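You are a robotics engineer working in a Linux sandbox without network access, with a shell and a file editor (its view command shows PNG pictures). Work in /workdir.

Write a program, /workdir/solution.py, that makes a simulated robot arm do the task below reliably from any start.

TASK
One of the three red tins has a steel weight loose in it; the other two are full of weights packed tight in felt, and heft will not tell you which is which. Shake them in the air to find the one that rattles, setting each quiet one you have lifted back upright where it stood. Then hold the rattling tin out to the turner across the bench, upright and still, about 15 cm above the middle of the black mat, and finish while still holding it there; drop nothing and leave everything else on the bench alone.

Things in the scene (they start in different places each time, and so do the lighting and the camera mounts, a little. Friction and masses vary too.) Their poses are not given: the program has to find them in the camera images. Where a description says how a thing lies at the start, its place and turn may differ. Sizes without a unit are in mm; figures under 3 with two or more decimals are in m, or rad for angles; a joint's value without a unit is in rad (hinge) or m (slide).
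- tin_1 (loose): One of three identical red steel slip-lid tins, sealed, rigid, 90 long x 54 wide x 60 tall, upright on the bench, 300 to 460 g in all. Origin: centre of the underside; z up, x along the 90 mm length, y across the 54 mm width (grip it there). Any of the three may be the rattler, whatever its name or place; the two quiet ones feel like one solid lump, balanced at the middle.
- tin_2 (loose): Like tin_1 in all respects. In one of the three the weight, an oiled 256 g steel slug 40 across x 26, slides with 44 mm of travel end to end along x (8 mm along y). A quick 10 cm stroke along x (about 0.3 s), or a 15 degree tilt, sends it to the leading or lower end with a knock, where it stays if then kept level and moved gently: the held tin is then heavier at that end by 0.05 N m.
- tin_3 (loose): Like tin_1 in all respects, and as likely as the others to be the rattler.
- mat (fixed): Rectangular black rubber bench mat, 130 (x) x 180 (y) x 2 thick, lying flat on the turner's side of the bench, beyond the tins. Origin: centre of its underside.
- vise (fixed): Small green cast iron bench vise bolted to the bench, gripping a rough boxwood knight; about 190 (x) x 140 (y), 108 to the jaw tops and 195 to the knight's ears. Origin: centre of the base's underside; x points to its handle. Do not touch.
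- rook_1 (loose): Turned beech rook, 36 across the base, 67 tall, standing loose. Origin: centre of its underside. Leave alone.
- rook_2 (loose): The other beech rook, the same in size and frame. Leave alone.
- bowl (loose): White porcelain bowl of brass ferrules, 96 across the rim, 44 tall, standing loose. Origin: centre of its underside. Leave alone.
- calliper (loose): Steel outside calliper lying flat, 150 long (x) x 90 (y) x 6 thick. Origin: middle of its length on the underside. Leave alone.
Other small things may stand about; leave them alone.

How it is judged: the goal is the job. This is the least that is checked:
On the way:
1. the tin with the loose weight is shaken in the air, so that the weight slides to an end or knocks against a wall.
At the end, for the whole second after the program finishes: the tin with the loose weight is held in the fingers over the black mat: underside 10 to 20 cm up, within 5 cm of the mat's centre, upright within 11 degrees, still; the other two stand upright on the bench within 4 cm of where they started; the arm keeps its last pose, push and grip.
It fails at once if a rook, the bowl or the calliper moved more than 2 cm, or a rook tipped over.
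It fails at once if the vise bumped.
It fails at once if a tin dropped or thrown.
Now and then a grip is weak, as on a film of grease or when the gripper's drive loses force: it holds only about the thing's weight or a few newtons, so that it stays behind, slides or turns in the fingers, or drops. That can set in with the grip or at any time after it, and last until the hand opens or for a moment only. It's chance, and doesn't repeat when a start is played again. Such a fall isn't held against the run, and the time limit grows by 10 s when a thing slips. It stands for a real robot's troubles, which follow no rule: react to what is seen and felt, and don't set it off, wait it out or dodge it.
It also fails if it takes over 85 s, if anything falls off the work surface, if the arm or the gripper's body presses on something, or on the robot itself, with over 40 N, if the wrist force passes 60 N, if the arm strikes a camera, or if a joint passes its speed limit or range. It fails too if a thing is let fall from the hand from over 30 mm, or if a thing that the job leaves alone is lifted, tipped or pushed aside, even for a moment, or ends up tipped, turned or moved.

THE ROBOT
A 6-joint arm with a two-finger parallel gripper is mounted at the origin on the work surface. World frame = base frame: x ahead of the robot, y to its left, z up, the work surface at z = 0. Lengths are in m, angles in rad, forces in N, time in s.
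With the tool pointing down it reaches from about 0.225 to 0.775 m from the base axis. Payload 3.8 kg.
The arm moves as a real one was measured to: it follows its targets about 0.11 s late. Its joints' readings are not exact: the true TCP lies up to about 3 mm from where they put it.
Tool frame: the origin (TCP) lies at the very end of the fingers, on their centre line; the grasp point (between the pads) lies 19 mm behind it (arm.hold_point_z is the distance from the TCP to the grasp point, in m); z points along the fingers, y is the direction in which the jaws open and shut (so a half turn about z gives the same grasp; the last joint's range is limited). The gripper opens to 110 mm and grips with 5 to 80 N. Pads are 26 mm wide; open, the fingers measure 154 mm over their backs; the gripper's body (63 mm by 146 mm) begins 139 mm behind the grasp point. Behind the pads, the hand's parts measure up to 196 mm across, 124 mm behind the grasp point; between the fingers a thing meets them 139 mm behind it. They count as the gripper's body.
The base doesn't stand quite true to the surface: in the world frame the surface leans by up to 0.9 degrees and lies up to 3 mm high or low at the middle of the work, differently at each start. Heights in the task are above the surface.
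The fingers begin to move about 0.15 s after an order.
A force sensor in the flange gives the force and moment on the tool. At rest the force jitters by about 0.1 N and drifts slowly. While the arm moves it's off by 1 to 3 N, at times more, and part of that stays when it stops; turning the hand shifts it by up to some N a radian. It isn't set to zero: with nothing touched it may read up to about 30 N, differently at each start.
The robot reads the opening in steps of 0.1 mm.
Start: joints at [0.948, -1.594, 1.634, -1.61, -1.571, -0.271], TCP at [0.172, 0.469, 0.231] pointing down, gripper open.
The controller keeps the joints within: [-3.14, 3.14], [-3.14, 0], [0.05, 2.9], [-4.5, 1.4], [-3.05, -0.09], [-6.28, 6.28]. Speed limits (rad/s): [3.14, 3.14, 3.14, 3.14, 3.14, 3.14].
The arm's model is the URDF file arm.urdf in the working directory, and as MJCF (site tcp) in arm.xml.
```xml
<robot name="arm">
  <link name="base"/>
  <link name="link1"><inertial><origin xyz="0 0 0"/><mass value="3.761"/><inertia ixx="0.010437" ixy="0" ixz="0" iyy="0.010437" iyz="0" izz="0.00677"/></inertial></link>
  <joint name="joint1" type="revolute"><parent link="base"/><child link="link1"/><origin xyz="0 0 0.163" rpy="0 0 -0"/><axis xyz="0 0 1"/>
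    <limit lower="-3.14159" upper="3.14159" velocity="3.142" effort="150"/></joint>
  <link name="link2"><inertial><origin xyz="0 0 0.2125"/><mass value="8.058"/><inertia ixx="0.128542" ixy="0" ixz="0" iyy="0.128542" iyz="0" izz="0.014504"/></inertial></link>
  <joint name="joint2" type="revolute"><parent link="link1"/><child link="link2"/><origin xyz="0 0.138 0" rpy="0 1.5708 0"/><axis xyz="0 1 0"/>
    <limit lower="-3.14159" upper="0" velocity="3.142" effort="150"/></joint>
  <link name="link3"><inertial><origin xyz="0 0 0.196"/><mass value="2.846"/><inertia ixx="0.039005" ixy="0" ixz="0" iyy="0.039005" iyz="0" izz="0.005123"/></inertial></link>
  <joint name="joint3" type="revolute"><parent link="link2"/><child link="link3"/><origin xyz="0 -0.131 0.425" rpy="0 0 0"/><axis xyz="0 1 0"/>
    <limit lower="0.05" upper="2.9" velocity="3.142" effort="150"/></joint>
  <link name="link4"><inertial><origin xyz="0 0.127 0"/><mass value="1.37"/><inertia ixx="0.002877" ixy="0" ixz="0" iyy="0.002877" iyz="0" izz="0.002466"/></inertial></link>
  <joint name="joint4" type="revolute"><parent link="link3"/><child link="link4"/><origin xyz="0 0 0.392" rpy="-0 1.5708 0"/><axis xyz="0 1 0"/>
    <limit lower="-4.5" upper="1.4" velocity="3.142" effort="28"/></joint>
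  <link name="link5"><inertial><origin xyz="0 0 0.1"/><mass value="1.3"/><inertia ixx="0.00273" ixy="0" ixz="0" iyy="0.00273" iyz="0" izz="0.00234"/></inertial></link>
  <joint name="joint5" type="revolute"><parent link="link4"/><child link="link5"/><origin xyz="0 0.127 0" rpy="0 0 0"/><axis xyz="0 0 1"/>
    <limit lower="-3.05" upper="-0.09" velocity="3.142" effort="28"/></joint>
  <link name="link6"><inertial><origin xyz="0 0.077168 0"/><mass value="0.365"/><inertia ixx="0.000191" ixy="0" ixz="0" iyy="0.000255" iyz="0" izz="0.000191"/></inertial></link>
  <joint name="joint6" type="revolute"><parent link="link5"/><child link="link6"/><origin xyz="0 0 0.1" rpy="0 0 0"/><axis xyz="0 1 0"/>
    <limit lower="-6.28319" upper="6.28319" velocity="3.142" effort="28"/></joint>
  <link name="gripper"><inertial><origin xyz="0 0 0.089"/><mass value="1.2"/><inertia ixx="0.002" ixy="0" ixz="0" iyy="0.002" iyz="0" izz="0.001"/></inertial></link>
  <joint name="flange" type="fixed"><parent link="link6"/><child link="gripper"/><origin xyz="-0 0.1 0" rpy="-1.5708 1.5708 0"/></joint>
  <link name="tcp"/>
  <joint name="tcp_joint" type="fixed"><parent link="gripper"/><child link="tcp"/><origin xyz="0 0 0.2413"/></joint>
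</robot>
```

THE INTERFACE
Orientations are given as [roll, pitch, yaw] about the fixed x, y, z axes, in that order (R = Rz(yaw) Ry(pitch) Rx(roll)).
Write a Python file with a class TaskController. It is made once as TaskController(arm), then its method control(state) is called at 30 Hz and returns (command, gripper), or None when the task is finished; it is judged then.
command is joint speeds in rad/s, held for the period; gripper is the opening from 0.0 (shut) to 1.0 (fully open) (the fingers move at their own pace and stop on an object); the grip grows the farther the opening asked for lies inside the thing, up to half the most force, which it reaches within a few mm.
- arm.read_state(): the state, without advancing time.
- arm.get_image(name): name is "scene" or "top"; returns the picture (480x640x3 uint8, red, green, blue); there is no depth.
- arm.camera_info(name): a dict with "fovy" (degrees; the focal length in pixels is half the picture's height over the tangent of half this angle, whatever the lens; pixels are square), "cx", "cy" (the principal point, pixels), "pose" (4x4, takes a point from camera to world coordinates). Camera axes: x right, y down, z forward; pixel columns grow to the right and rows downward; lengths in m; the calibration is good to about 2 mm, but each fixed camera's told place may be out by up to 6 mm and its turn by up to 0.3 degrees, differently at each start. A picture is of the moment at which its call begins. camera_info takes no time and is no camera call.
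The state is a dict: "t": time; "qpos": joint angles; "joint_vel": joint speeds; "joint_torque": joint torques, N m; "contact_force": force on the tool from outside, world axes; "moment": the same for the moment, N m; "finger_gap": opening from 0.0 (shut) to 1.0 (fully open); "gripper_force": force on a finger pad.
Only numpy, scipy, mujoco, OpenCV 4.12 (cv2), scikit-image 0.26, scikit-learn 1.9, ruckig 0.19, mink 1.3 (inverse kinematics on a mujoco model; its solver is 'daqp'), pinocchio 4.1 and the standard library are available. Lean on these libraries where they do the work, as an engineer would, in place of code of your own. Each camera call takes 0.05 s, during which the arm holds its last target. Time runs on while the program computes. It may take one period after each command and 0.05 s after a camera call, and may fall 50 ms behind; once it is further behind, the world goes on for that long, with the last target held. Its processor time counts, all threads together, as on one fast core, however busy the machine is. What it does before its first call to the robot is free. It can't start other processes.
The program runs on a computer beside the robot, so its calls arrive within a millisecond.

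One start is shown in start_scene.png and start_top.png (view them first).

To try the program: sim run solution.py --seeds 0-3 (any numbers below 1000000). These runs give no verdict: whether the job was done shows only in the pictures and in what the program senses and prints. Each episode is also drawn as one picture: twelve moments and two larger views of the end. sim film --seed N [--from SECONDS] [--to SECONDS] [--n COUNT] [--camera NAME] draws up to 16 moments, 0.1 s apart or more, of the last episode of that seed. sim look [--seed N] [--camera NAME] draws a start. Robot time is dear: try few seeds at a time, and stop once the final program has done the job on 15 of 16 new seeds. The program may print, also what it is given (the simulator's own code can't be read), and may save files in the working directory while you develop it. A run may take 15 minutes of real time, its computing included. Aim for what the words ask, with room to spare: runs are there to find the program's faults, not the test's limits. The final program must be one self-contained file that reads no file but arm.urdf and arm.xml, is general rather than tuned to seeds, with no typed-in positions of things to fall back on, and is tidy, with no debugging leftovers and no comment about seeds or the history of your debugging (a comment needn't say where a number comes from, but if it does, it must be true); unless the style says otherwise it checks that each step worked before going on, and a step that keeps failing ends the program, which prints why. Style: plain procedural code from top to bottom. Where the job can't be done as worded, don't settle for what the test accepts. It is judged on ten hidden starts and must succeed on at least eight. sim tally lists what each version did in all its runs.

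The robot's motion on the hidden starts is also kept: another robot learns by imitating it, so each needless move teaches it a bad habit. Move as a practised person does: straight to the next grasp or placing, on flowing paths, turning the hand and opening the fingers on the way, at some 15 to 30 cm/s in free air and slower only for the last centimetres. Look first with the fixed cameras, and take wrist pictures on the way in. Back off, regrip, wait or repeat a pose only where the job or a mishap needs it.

View /workdir/start_scene.png

View /workdir/start_top.png

```bash
cd /workdir; ls -la; cat arm.xml; sim --help; nproc
```

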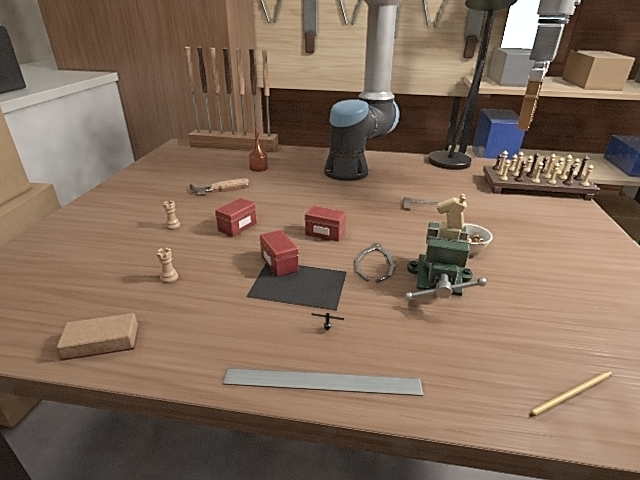

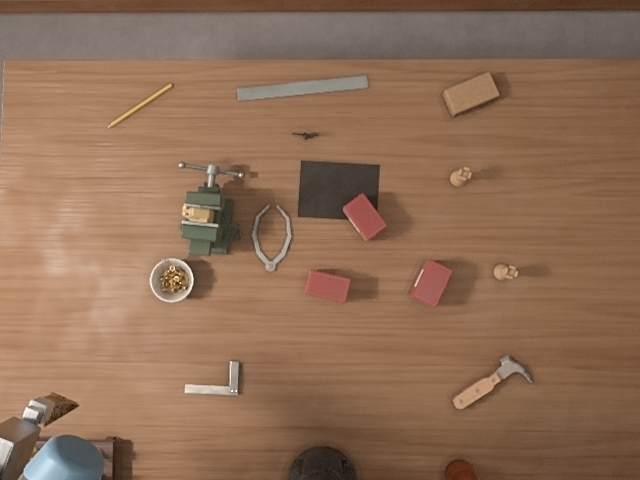

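```text
total 808
drwxr-xr-x  3 agent agent   4096 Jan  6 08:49 .
drwxr-xr-x 23 root  root    4096 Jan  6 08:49 ..
-rw-r--r--  1 agent agent   2853 Jan  1  1970 arm.urdf
-rw-r--r--  1 agent agent   1907 Jan  1  1970 arm.xml
drwxr-xr-x  2 agent agent   4096 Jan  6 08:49 pics
-rw-r--r--  1 agent agent 444031 Jan  1  1970 start_scene.png
-rw-r--r--  1 agent agent 357582 Jan  1  1970 start_top.png
<mujoco model="arm">
  <compiler angle="radian" eulerseq="XYZ"/>
  <worldbody>
    <body name="link1" pos="0 0 0.163" euler="0 0 -0">
      <joint name="joint1" axis="0 0 1" range="-3.14159 3.14159" armature="2.93"/>
      <inertial pos="0 0 0" mass="3.761" fullinertia="0.010437 0.010437 0.00677 0 0 0"/>
      <body name="link2" pos="0 0.138 0" euler="0 1.5708 0">
        <joint name="joint2" axis="0 1 0" range="-3.14159 0" armature="2.94"/>
        <inertial pos="0 0 0.2125" mass="8.058" fullinertia="0.128542 0.128542 0.014504 0 0 0"/>
        <body name="link3" pos="0 -0.131 0.425" euler="0 0 0">
          <joint name="joint3" axis="0 1 0" range="0.05 2.9" armature="2.6"/>
          <inertial pos="0 0 0.196" mass="2.846" fullinertia="0.039005 0.039005 0.005123 0 0 0"/>
          <body name="link4" pos="0 0 0.392" euler="-0 1.5708 0">
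            <joint name="joint4" axis="0 1 0" range="-4.5 1.4" armature="0.307"/>
            <inertial pos="0 0.127 0" mass="1.37" fullinertia="0.002877 0.002877 0.002466 0 0 0"/>
            <body name="link5" pos="0 0.127 0" euler="0 0 0">
              <joint name="joint5" axis="0 0 1" range="-3.05 -0.09" armature="0.302"/>
              <inertial pos="0 0 0.1" mass="1.3" fullinertia="0.00273 0.00273 0.00234 0 0 0"/>
              <body name="link6" pos="0 0 0.1" euler="0 0 0">
                <joint name="joint6" axis="0 1 0" range="-6.28319 6.28319" armature="0.292"/>
                <inertial pos="0 0.077168 0" mass="0.365" fullinertia="0.000191 0.000255 0.000191 0 0 0"/>
                <body name="gripper" pos="-0 0.1 0" euler="-1.5708 1.5708 0">
                  <inertial pos="0 0 0.089" mass="1.2" diaginertia="0.002 0.002 0.001"/>
                  <site name="tcp" pos="0 0 0.2413"/>
                </body>
              </body>
            </body>
          </body>
        </body>
      </body>
    </body>
  </worldbody>
</mujoco>usage: sim [-h] {run,look,film,tally} ...

positional arguments:
  {run,look,film,tally}

options:
  -h, --help            show this help message and exit
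4
```

```bash
cd /workdir; for c in run look film tally; do sim $c --help; done; ls pics; sim tally; which python python3; python3 -c "import cv2, mujoco, ruckig, matplotlib; print(1)"
```

```text
usage: sim run [-h] [--seeds SEEDS] [--film] program

positional arguments:
  program

options:
  -h, --help     show this help message and exit
  --seeds SEEDS
  --film
usage: sim look [-h] [--seed SEED] [--camera CAMERA]

options:
  -h, --help       show this help message and exit
  --seed SEED
  --camera CAMERA
usage: sim film [-h] [--seed SEED] [--from START] [--to STOP] [--n N]
                [--camera CAMERA]

options:
  -h, --help       show this help message and exit
  --seed SEED
  --from START
  --to STOP
  --n N
  --camera CAMERA
usage: sim tally [-h] [program]

positional arguments:
  program

options:
  -h, --help  show this help message and exit
no runs yet
/bin/python
/bin/python3
Traceback (most recent call last):
  File "<string>", line 1, in <module>
    import cv2, mujoco, ruckig, matplotlib; print(1)
    ^^^^^^^^^^^^^^^^^^^^^^^^^^^^^^^^^^^^^^
ModuleNotFoundError: No module named 'matplotlib'
```

```bash
cd /workdir; time sim look --seed 1; ls -la pics; sim look --seed 2 --camera top; ls pics
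```

```text
picture: /workdir/pics/look_1.png
total 428
drwxr-xr-x 2 agent agent   4096 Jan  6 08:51 .
drwxr-xr-x 3 agent agent   4096 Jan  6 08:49 ..
-rw-r--r-- 1 agent agent 427199 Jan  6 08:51 look_1.png
picture: /workdir/pics/look_2.png
look_1.png
look_2.png

real	0m6.229s
user	0m0.038s
sys	0m0.008s
```

```bash
cd /workdir; mkdir -p dev data; cat > dev/probe.py <<'E'
import numpy as np, pickle, time, os
class TaskController:
    def __init__(self, arm):
        self.arm=arm
        d={'state':arm.read_state(),'hp':arm.hold_point_z}
        for n in ('top','scene'):
            d[n]=arm.get_image(n); d[n+'_info']=arm.camera_info(n)
        print(d['state'],d['top_info'],d['scene_info'],d['hp'],[a for a in dir(arm) if a[0]!='_'], os.getcwd())
        pickle.dump(d,open('data/p_%d.pkl'%(time.time()*1000),'wb'))
    def control(self,s):
        return None
E
time sim run dev/probe.py --seeds 0-1; ls data pics
```

```text
seed 0: ran (1.4 s)
  peaks (forces smoothed over 0.04 s; joint_speed as a share of its limit): {'wrist_N': 0.02, 'joint_speed': 0.0}
  printed:
    {'t': 0.0, 'qpos': array([ 0.9477  , -1.594296,  1.6338  , -1.610304, -1.5708  , -0.271308]), 'joint_vel': array([ 7.90412971e-04, -5.56319652e-04, -1.17573657e-03, -6.17160505e-04,
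           -1.11729229e-03,  1.30278104e-05]), 'joint_torque': array([ 2.75656933e-02, -2.35723937e+01, -2.45420318e+01, -2.86263683e+00,
           -2.65992666e-02,  2.17405230e-02]), 'contact_force': array([ 2.2951729 ,  4.06433418, -6.78562489]), 'moment': array([ 0.17684477, -0.02539817,  0.04520691]), 'gripper_force': 0.0, 'finger_gap': 1.0000180995475114} {'fovy': 48.389314287769345, 'cx': 315.3138343643446, 'cy': 236.01401746643376, 'pose': array([[-0.00735081, -0.99648863,  0.08340489,  0.46118014],
           [-0.99995361,  0.00784423,  0.00558977, -0.01248658],
           [-0.00622439, -0.08335994, -0.99650006,  1.17503195],
           [ 0.        ,  0.        ,  0.        ,  1.        ]])} {'fovy': 61.74624921555588, 'cx': 316.76539792671673, 'cy': 244.2551878530838, 'pose': array([[-0.14331138,  0.56408889, -0.81318237,  1.26044145],
           [ 0.98955801,  0.09444958, -0.10887713,  0.10463155],
           [ 0.01538835, -0.82029446, -0.57173438,  0.53603862],
           [ 0.        ,  0.        ,  0.        ,  1.        ]])} 0.0189 ['Unreachable', 'camera_info', 'get_image', 'hold_point_z', 'read_state'] /workdir
seed 1: ran (1.4 s)
  peaks (forces smoothed over 0.04 s; joint_speed as a share of its limit): {'wrist_N': 0.03, 'joint_speed': 0.0}
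  printed:
    {'t': 0.0, 'qpos': array([ 0.9477  , -1.594296,  1.6338  , -1.610304, -1.5708  , -0.271296]), 'joint_vel': array([-0.0003435 ,  0.00042447, -0.00081986, -0.00048599,  0.00176599,
            0.0010801 ]), 'joint_torque': array([-3.10610035e-01, -2.30179316e+01, -2.45635048e+01, -2.89201338e+00,
            2.15869321e-02,  5.04299257e-02]), 'contact_force': array([ 0.50938252, -4.12204617, -1.75644018]), 'moment': array([ 0.00781329, -0.01637597,  0.05010242]), 'gripper_force': 0.0, 'finger_gap': 1.0000180995475114} {'fovy': 48.389314287769345, 'cx': 315.3138343643446, 'cy': 236.01401746643376, 'pose': array([[-2.01418869e-02, -9.96513117e-01,  8.09685818e-02,
             4.58206758e-01],
           [-9.99796007e-01,  2.01971621e-02, -1.36363415e-04,
             8.87867406e-03],
           [-1.49944764e-03, -8.09548114e-02, -9.96716645e-01,
             1.19458779e+00],
           [ 0.00000000e+00,  0.00000000e+00,  0.00000000e+00,
             1.00000000e+00]])} {'fovy': 61.74624921555588, 'cx': 316.76539792671673, 'cy': 244.2551878530838, 'pose': array([[-0.10165385,  0.5329694 , -0.84000602,  1.26916617],
           [ 0.99478184,  0.06183752, -0.0811493 ,  0.08809176],
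           [ 0.00869379, -0.84387188, -0.5364743 ,  0.48521397],
           [ 0.        ,  0.        ,  0.        ,  1.        ]])} 0.0189 ['Unreachable', 'camera_info', 'get_image', 'hold_point_z', 'read_state'] /workdir
2 run
data:
p_1799225478544.pkl
p_1799225479849.pkl

pics:
look_1.png
look_2.png

real	0m6.919s
user	0m0.056s
sys	0m0.009s
```

```bash
cd /workdir; rm data/*; sed -i '/print(/d' dev/probe.py; sim run dev/probe.py --seeds 0-15 | tail -3; cat > dev/mont.py <<'E'
import pickle,glob,cv2,numpy as np
fs=sorted(glob.glob('data/p_*.pkl'))
for n in ('top','scene'):
    ims=[pickle.load(open(f,'rb'))[n][...,::-1] for f in fs]
    for k in range(0,16,8):
        cv2.imwrite(f'pics/m_{n}{k}.png',np.vstack([np.hstack([i[40:400,80:560] for i in ims[k+r*4:k+r*4+4]]) for r in range(2)]))
E
python dev/mont.py
```

View /workdir/pics/m_top0.png

View /workdir/pics/m_top8.png

View /workdir/pics/m_scene0.png

```text
seed 15: ran (1.4 s)
  peaks (forces smoothed over 0.04 s; joint_speed as a share of its limit): {'wrist_N': 0.03, 'joint_speed': 0.0}
16 run
```

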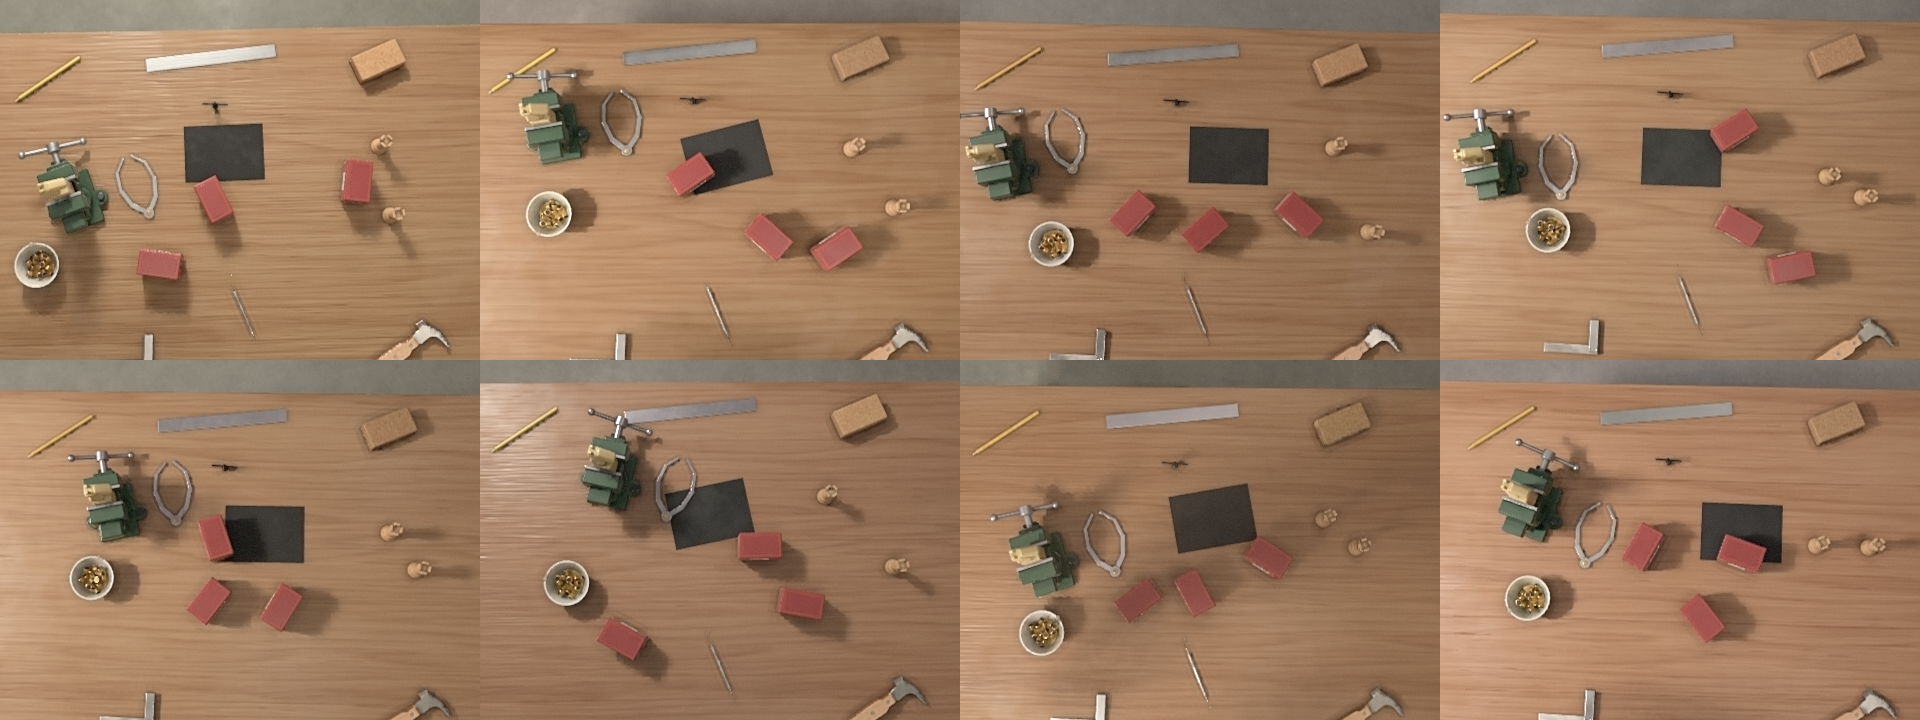

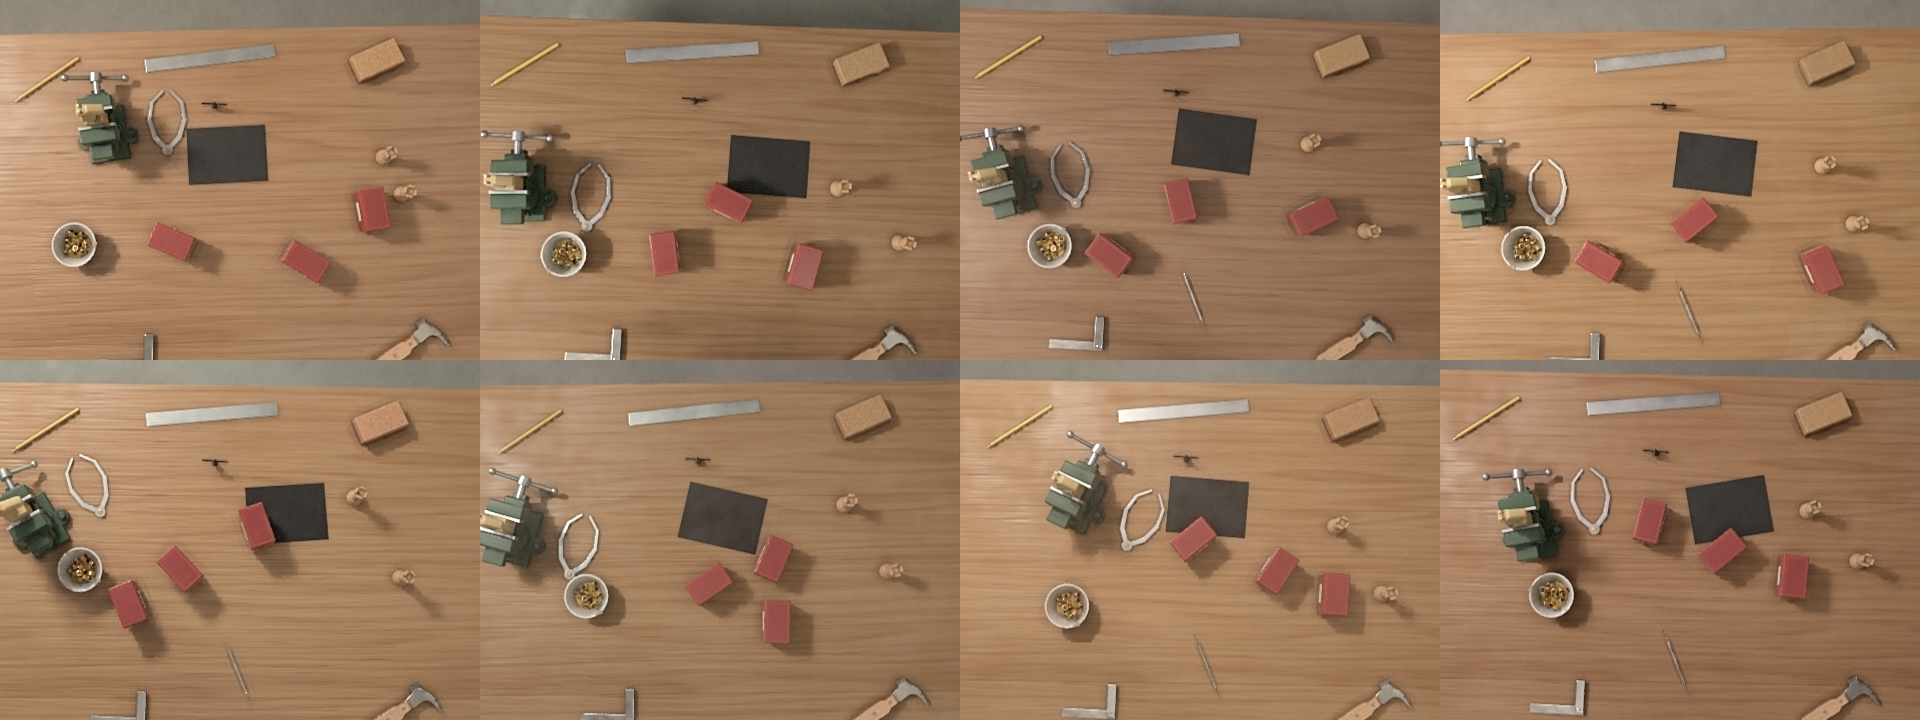

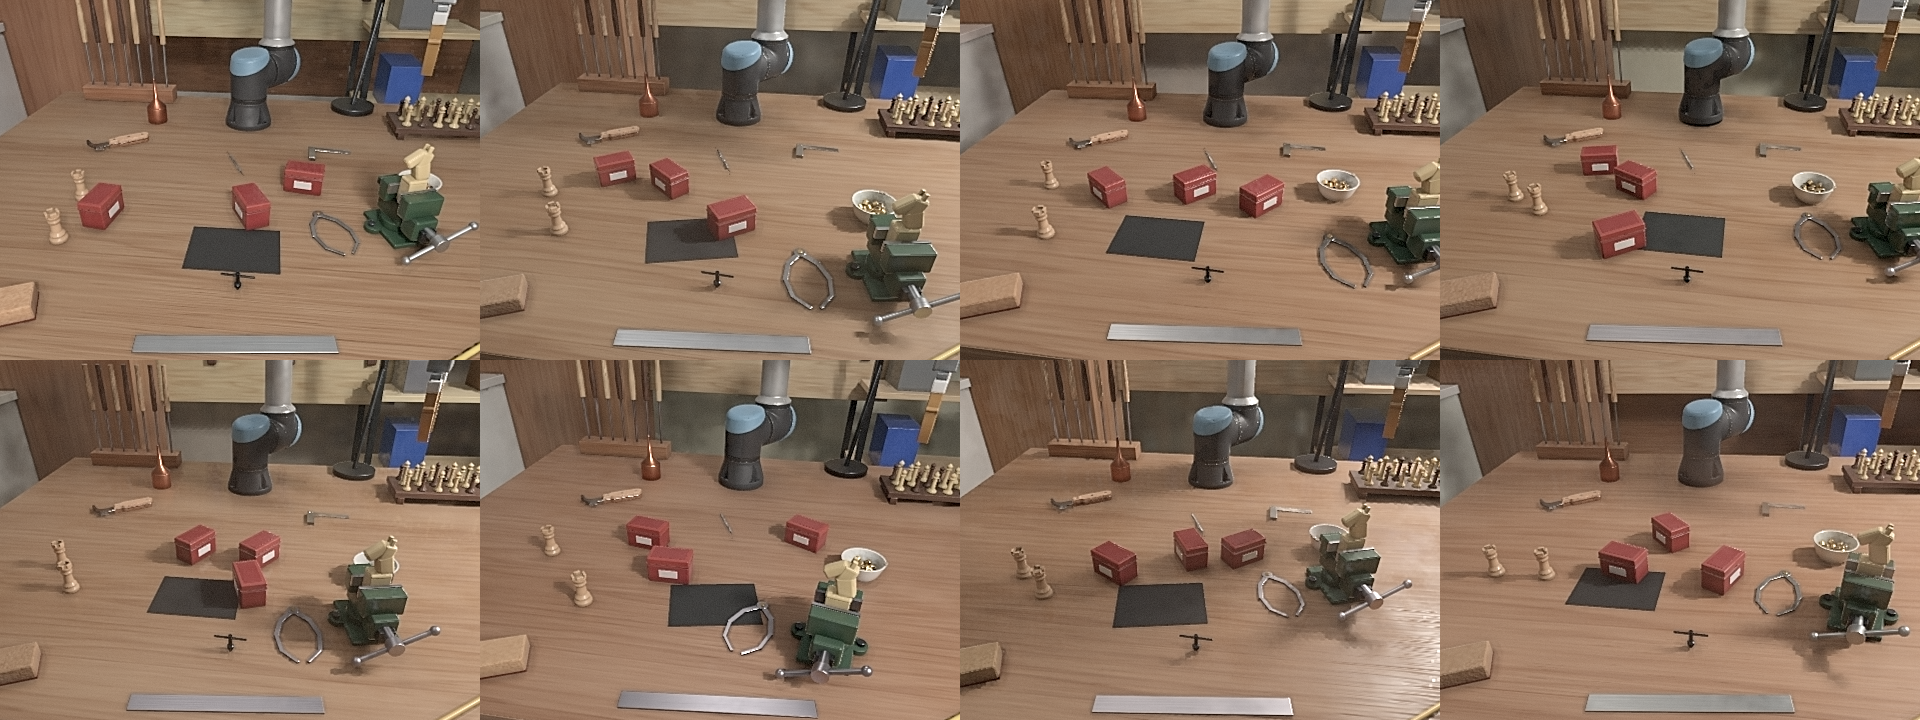

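```bash
cd /workdir; cat > dev/zoom.py <<'E'
import pickle,glob,cv2,numpy as np
fs=sorted(glob.glob('data/p_*.pkl'))
L=lambda i:pickle.load(open(fs[i],'rb'))
c=[(8,'top',410,205),(0,'top',400,185),(10,'top',150,250),(12,'top',130,230),(8,'scene',130,200),(0,'scene',130,200),(13,'top',320,210),(13,'scene',260,220)]
o=[]
for i,n,x,y in c:
    im=L(i)[n][...,::-1]; x+=40; y+=40
    o.append(cv2.resize(im[y-60:y+60,x-40:x+80],None,fx=4,fy=4,interpolation=cv2.INTER_CUBIC))
cv2.imwrite('pics/z.png',np.vstack([np.hstack(o[:4]),np.hstack(o[4:])]))
E
python dev/zoom.py
```

View /workdir/pics/z.png

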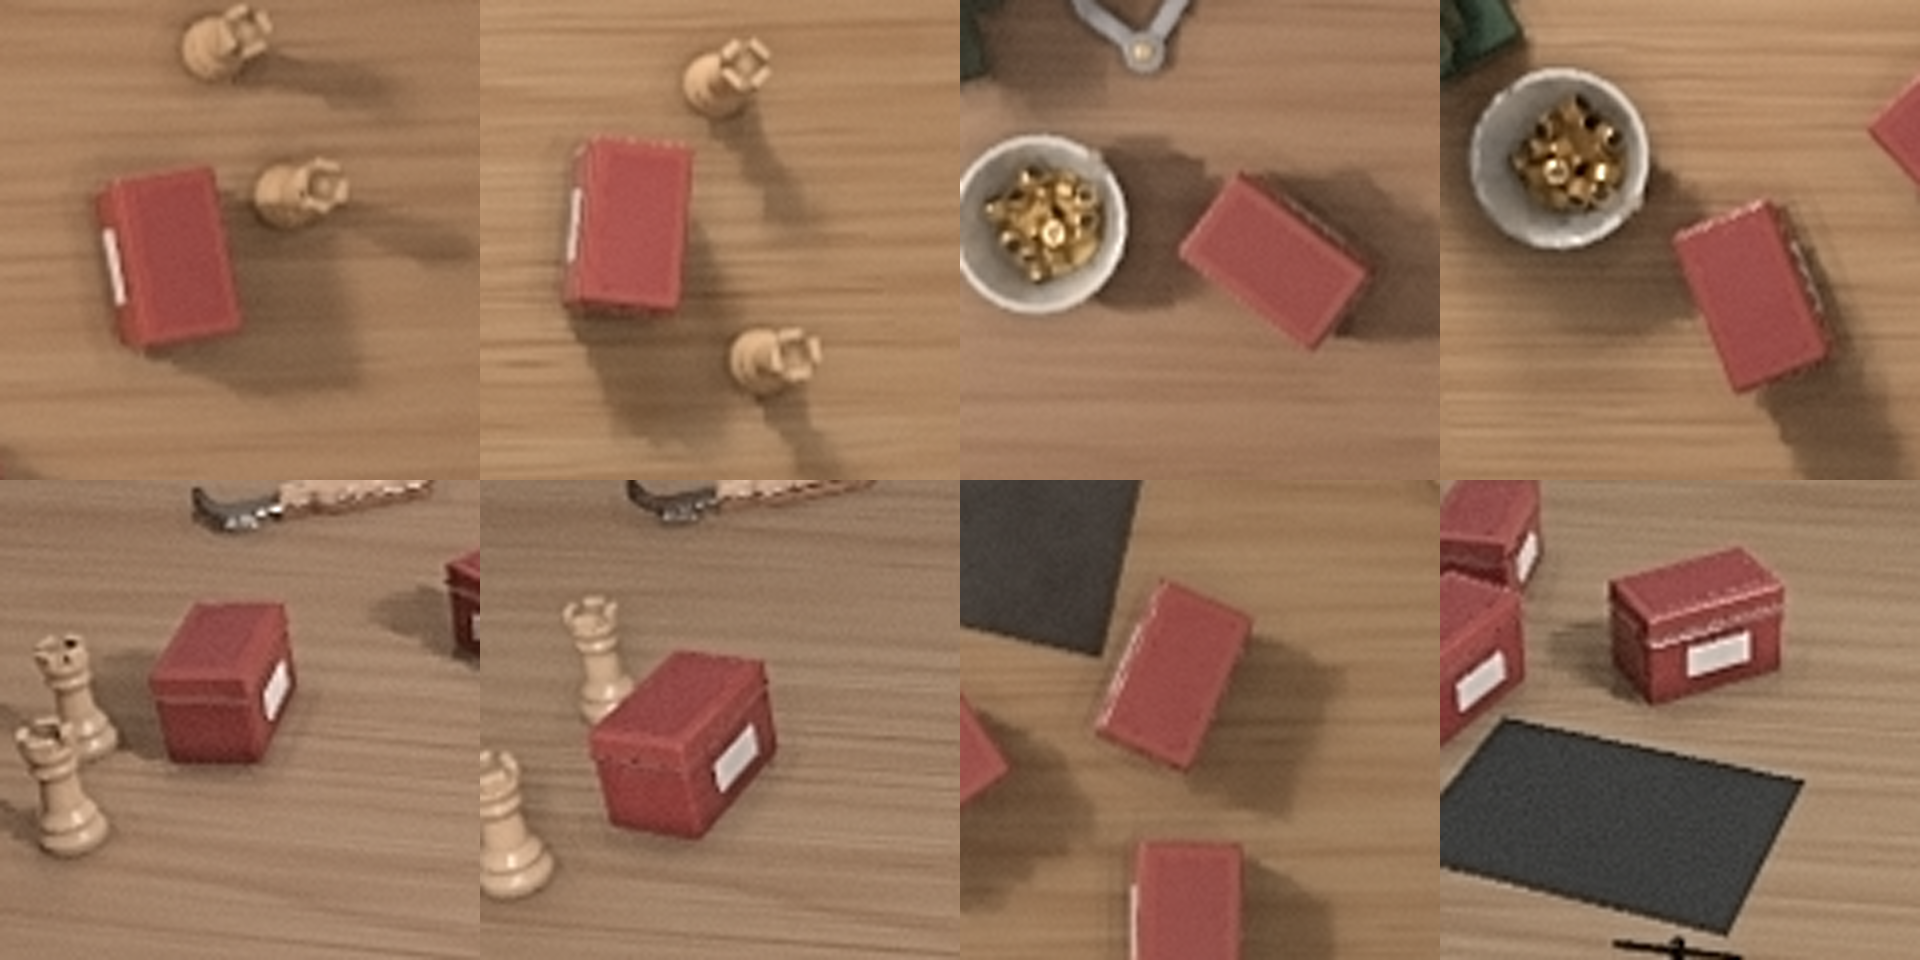

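```bash
cd /workdir; cat > dev/col.py <<'E'
import pickle,glob,cv2,numpy as np
fs=sorted(glob.glob('data/p_*.pkl'))
L=lambda i:pickle.load(open(fs[i],'rb'))
o=[]
for i in (0,10,12):
  r=[]
  for n in ('top','scene'):
    im=L(i)[n].astype(np.float32); R,G,B=im.transpose(2,0,1)
    f=(R-2*G+B)/(R+40)
    r.append(cv2.applyColorMap(np.clip((f+.2)*255,0,255).astype(np.uint8),cv2.COLORMAP_TURBO))
  o.append(np.vstack(r))
cv2.imwrite('pics/z.png',np.hstack(o))
for i in range(16):
  s=''
  for n in ('top','scene'):
    im=L(i)[n].astype(np.float32); R,G,B=im.transpose(2,0,1)
    f=(R-2*G+B)/(R+40); c=f[150:350,100:540]
    s+=f' {n} wood {np.median(c):.2f} p90 {np.percentile(c,90):.2f} tin {np.percentile(c[c>.3],[10,50,90]).round(2)} dark {np.percentile(im.max(2)[150:350,200:440],[2,5,50])}'
  print(i,s)
E
python dev/col.py
```

View /workdir/pics/z.png

```text
0  top wood 0.01 p90 0.02 tin [0.31 0.34 0.38] dark [ 66.  70. 174.] scene wood 0.02 p90 0.04 tin [0.32 0.36 0.4 ] dark [ 61.  65. 151.]
1  top wood 0.03 p90 0.04 tin [0.31 0.33 0.37] dark [ 50.  73. 176.] scene wood 0.02 p90 0.03 tin [0.31 0.33 0.35] dark [ 60.  74. 156.]
2  top wood 0.04 p90 0.05 tin [0.33 0.37 0.39] dark [ 52.  55. 151.] scene wood 0.04 p90 0.05 tin [0.31 0.35 0.37] dark [ 60.  65. 159.]
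3  top wood 0.03 p90 0.04 tin [0.31 0.33 0.37] dark [ 66.  69. 170.] scene wood 0.03 p90 0.04 tin [0.31 0.35 0.38] dark [ 60.  67. 158.]
4  top wood 0.03 p90 0.04 tin [0.32 0.35 0.37] dark [ 34.  55. 162.] scene wood 0.03 p90 0.05 tin [0.31 0.33 0.37] dark [ 47.  58. 157.]
5  top wood 0.05 p90 0.06 tin [0.32 0.36 0.37] dark [ 46.  57. 149.] scene wood 0.06 p90 0.07 tin [0.32 0.35 0.38] dark [ 46.  58. 149.]
6  top wood 0.04 p90 0.05 tin [0.3  0.31 0.32] dark [ 58.  61. 146.] scene wood 0.04 p90 0.06 tin [0.31 0.32 0.35] dark [ 55.  61. 150.]
7  top wood 0.06 p90 0.07 tin [0.33 0.37 0.39] dark [ 56.  62. 171.] scene wood 0.05 p90 0.07 tin [0.31 0.34 0.36] dark [ 60.  71. 165.]
8  top wood 0.03 p90 0.04 tin [0.32 0.36 0.38] dark [ 63.  67. 169.] scene wood 0.03 p90 0.05 tin [0.31 0.35 0.38] dark [ 46.  59. 159.]
9  top wood 0.02 p90 0.03 tin [0.31 0.36 0.38] dark [ 51.  55. 154.] scene wood 0.02 p90 0.03 tin [0.31 0.33 0.36] dark [ 56.  71. 154.]
10  top wood 0.04 p90 0.06 tin [0.32 0.34 0.36] dark [ 58.  61. 150.] scene wood 0.04 p90 0.05 tin [0.31 0.32 0.34] dark [ 72.  76. 155.]
11  top wood 0.01 p90 0.03 tin [0.32 0.35 0.37] dark [ 64.  67. 176.] scene wood 0.03 p90 0.04 tin [0.31 0.36 0.39] dark [ 55.  60. 159.]
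12  top wood 0.02 p90 0.03 tin [0.32 0.37 0.39] dark [ 53.  57. 168.] scene wood 0.02 p90 0.03 tin [0.31 0.35 0.39] dark [ 51.  57. 152.]
13  top wood 0.01 p90 0.02 tin [0.32 0.34 0.35] dark [ 68.  72. 155.] scene wood 0.00 p90 0.02 tin [0.31 0.35 0.37] dark [ 56.  61. 155.]
14  top wood 0.02 p90 0.03 tin [0.31 0.32 0.33] dark [ 75.  81. 170.] scene wood 0.02 p90 0.04 tin [0.32 0.36 0.4 ] dark [ 47.  55. 153.]
15  top wood 0.05 p90 0.06 tin [0.32 0.37 0.39] dark [ 55.  58. 150.] scene wood 0.04 p90 0.06 tin [0.31 0.32 0.34] dark [ 70.  75. 155.]
```

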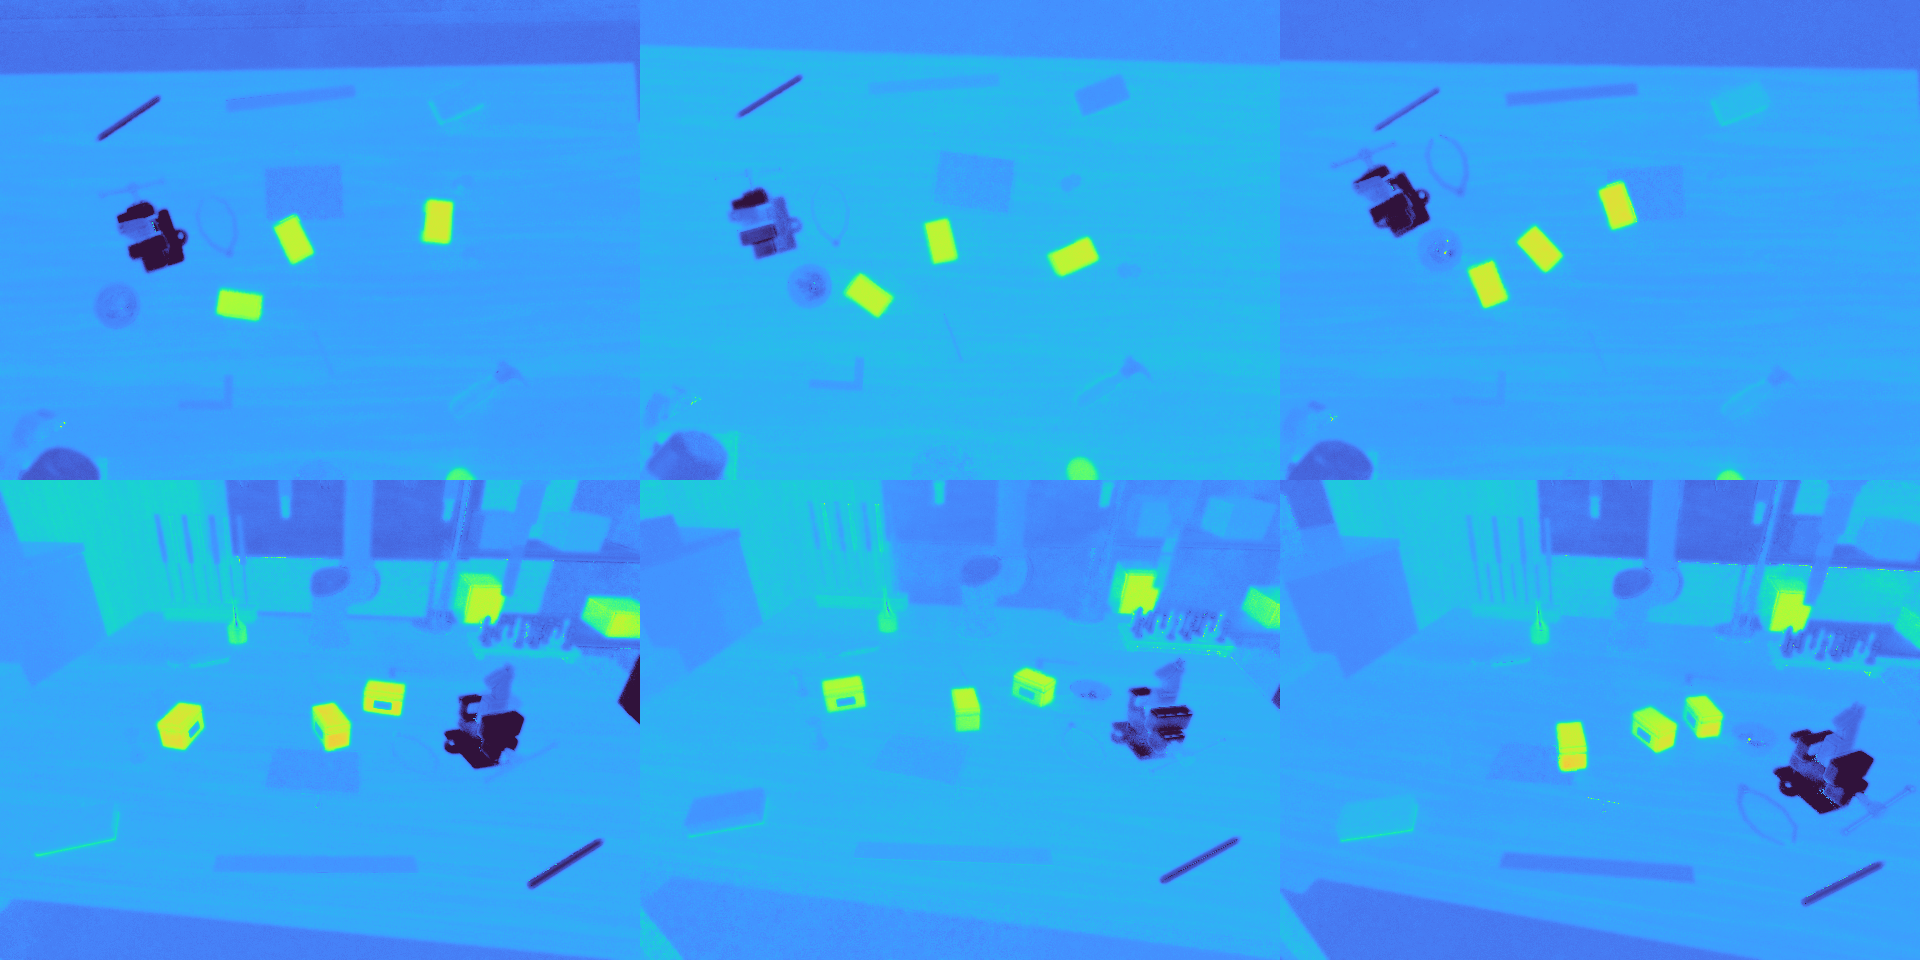

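```bash
cd /workdir; cat > dev/vis.py <<'E'
import itertools
import cv2, numpy as np
from scipy import ndimage
from scipy.spatial.transform import Rotation

TIN = np.array([0.090, 0.054, 0.060])
MAT = np.array([0.130, 0.180, 0.002])

def project(view, points):
    local = (points - view["pose"][:3, 3]) @ view["pose"][:3, :3]
    return view["centre"] + view["focal"] * local[..., :2] / local[..., 2:]

def unproject(view, pixels, height):
    flat = (np.asarray(pixels, float) - view["centre"]) / view["focal"]
    rays = np.concatenate([flat, np.ones_like(flat[..., :1])], -1) @ view["pose"][:3, :3].T
    eye = view["pose"][:3, 3]
    return eye + rays * (height - eye[2]) / rays[..., 2:]

def mkview(image, info):
    r,g,b = cv2.split(image.astype(np.float32))
    return {"pose": np.array(info["pose"]), "centre": np.array([info["cx"], info["cy"]]),
            "focal": image.shape[0] / 2 / np.tan(np.radians(info["fovy"]) / 2), "image": image,
            "red": np.where(r > b, (r - 2 * g + b) / (r + 40), 0)}

def box_edges():
    faces, starts, ends = [], [], []
    for i, si, sj in itertools.product(range(3), (-1, 1), (-1, 1)):
        a, b = si * np.eye(3)[i], sj * np.eye(3)[(i + 1) % 3]
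        faces.append((a, b)); starts.append((a + b - np.cross(a, b)) / 2); ends.append((a + b + np.cross(a, b)) / 2)
    return np.array(faces), np.array(starts), np.array(ends)
FACES, STARTS, ENDS = box_edges()

def outline_sum(view, rows, size, centres, rots):
    eye = np.einsum("nji,nj->ni", rots, view["pose"][:3, 3] - centres) / size
    facing = (np.einsum("efi,ni->nef", FACES, eye) > 0.5).astype(float)
    sign = facing[..., 1] - facing[..., 0]
    n, e = np.nonzero(sign)
    a = project(view, centres[n] + np.einsum("nij,nj->ni", rots[n], STARTS[e] * size))
    b = project(view, centres[n] + np.einsum("nij,nj->ni", rots[n], ENDS[e] * size))
    pts = a[:, None] + (b - a)[:, None] * ((np.arange(16) + 0.5) / 16)[:, None]
    pts = (pts - [0.5, 0]).astype(np.float32)
    along = cv2.remap(rows, pts, None, cv2.INTER_LINEAR, borderMode=cv2.BORDER_REPLICATE).mean(1)
    return np.bincount(n, sign[n, e] * along * (b - a)[:, 1], len(centres))

def maximise(score, guess, spread, rounds=10, count=150):
    rng = np.random.default_rng(0)
    best, spread = np.array(guess, float), np.array(spread, float)
    for _ in range(rounds):
        trial = best + spread * rng.standard_normal((count, len(best)))
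        trial[0] = best
        value = score(trial)
        elite = trial[np.argsort(-value)[:count // 10]]
        best, spread = elite[0], 0.35 * spread + 0.65 * elite.std(0)
    return best, value.max()
def yaws(a): return Rotation.from_euler('z',np.reshape(a,(-1,1))).as_matrix()
E
cat > dev/t1.py <<'E'
import sys; sys.path.insert(0,'dev')
from vis import *
import pickle,glob,time
for i,f in enumerate(sorted(glob.glob('data/p_*.pkl'))):
    d=pickle.load(open(f,'rb')); V=[mkview(d[n],d[n+'_info']) for n in ('top','scene')]
    rows=[np.cumsum(np.clip((v['red']-.19)/.12,-1,1),1).astype(np.float32) for v in V]
    n,lab,st,cen=cv2.connectedComponentsWithStats((V[0]['red']>.19).astype(np.uint8))
    for k in range(1,n):
        p=unproject(V[0],cen[k],.045)
        if st[k,4]<500 or p[0]<.2: continue
        t=time.time()
        def sc(x,j,size=TIN): return outline_sum(V[j],rows[j],size,np.c_[x[:,:2],np.full(len(x),.03)],yaws(x[:,2]))
        a,va=maximise(lambda x:sc(x,0),[p[0],p[1],0],[.004,.004,1])
        b,vb=maximise(lambda x:sc(x,1),a,[.006,.006,.05])
        print(i,st[k,4],(a*[1000,1000,57.3]).round(1),((b-a)*[1000,1000,57.3]).round(1),int(va),int(vb),round(time.time()-t,3))
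E
python dev/t1.py
```

```text
0 1160 [ 579.4 -258.1   -8. ] [12.1 -4.1  5.3] 956 1221 0.044
0 1108 [545.9  56.8  25.8] [10.5 -8.7 -4.4] 937 995 0.041
0 1107 [408.2 175.2  81. ] [ 10.6 -10.8   1. ] 882 855 0.039
1 1218 [605.7  47.4 -54.4] [-24.8  -2.5  -0.8] 1064 884 0.034
1 1184 [ 469.8 -118.1   47.8] [-23.   -4.3  -4.1] 1027 627 0.033
1 1274 [ 442.9 -262.7  -57.9] [-18.3  -4.   -4.8] 1039 579 0.039
2 1139 [520.4 131.5 -43. ] [-7.2  1.8  7. ] 993 978 0.042
2 1174 [ 522.  -232.5   49.5] [ 1.2 10.8 -6.6] 995 791 0.037
2 1139 [485.1 -26.  -48.5] [-1.3  4.7  5.8] 1007 845 0.035
3 1159 [ 683.7 -104.3  -56.6] [-0.1  5.6 -2.4] 999 1288 0.041
3 1120 [ 474.5 -120.2   60.8] [ 6.9  5.5 -3.7] 967 813 0.048
3 1195 [ 388.5 -233.2  -76.6] [11.9  9.6  5.1] 955 655 0.046
4 1131 [598.1  56.2  20.3] [-19.6   3.2  -8.7] 961 1076 0.039
4 1094 [460.5  69.  -37.1] [-3.5 -1.8  6.9] 959 801 0.036
4 1109 [447.3 -86.9 -31.4] [-13.6  -3.3   4.9] 955 641 0.036
5 1168 [566.1 -97.8 -91.7] [-1.6 -4.3  3.3] 1019 1162 0.04
5 1199 [ 439.3 -183.4 -101.3] [10.5 -0.6 -9.5] 1036 977 0.039
5 1203 [370.4 200.4  60.1] [-5.4 -4.5  2.9] 1029 819 0.041
6 1113 [ 560.1 -165.5   58.6] [-2.5  0.9 -6. ] 862 834 0.039
6 1067 [481.1  -7.2  28.1] [-4.3  3.7 -8.6] 856 456 0.033
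6 1064 [463.2 113.5 -52.6] [-4.6  1.5  6.6] 752 207 0.039
7 1173 [569.5  88.8 -27. ] [-9.6  3.8  1.3] 1029 914 0.039
7 1289 [ 561.7 -125.3 -107.8] [-9.1  7.4  0.8] 1105 895 0.037
7 1221 [421.  -43.3  40.3] [-8.2  4.3 -6.8] 1067 690 0.03
8 1240 [ 525.5 -296.7    7.5] [-8.  2.  4.] 1044 917 0.039
8 1088 [ 468.4  143.5 -113.9] [-10.9  -0.7   6.9] 958 733 0.034
8 1116 [ 417.3 -145.2   57.1] [-9.6  0.8 -6.1] 973 700 0.033
9 1151 [ 542.   -40.3 -115.1] [  2.    4.1 -11.7] 1010 585 0.038
9 1095 [428.3  94.1   7.8] [ 4.1  3.5 -5. ] 972 256 0.038
9 1179 [ 405.6 -207.7  -15.9] [3.9 6.3 8.1] 669 473 0.035
10 1061 [520.8  22.3  14. ] [-3.2  7.  -4.3] 903 562 0.023
10 1177 [ 493.7 -268.2  -64.7] [1.2 5.5 0.4] 997 548 0.022
10 1134 [399.2 176.8  55.5] [-7.6  3.9 -0.6] 910 406 0.024
11 1092 [497.7 -25.5 -51.2] [ 8.3 -1.4 -8.8] 961 875 0.033
11 1102 [408.8 181.8  60. ] [10.2 -3.   2.3] 945 733 0.034
11 1220 [ 390.2 -301.5   22.7] [ 5.6 -1.5  2.1] 996 684 0.034
12 1180 [620.8 -49.2  19.3] [ 2.3  1.4 -2.1] 1042 1130 0.029
12 1094 [526.1 117.7  43.8] [ 5.8 -1.9 -9.5] 979 786 0.032
12 1161 [449.1 227.3  23. ] [12.3 -2.7 -9. ] 980 659 0.023
13 1050 [ 545.4 -119.1  -23.3] [-14.6   0.9   5.9] 883 951 0.024
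13 1066 [492.5  21.8 -56.1] [-7.3 -0.4 -3.7] 898 732 0.02
13 1099 [ 410.1 -124.3   -1.2] [42.5  4.2  7.7] 924 835 0.022
14 1090 [580.5  25.3 -48.7] [ 3.7 -0.9  5.1] 852 1143 0.039
14 1043 [ 512.7 -158.3  -32.3] [9.5 4.  8.5] 818 945 0.048
14 1170 [ 464.  -281.4   -1.9] [12.7  5.4  3.3] 896 866 0.049
15 1118 [605.8  55.5 -11.8] [-1.6 -2.8  1.7] 973 759 0.042
15 1198 [ 546.8 -103.4  -49.7] [ 0.2  0.1 -5. ] 1021 773 0.023
15 1250 [ 493.5 -257.4   -3.2] [2.4 0.9 2.6] 1065 771 0.024
```

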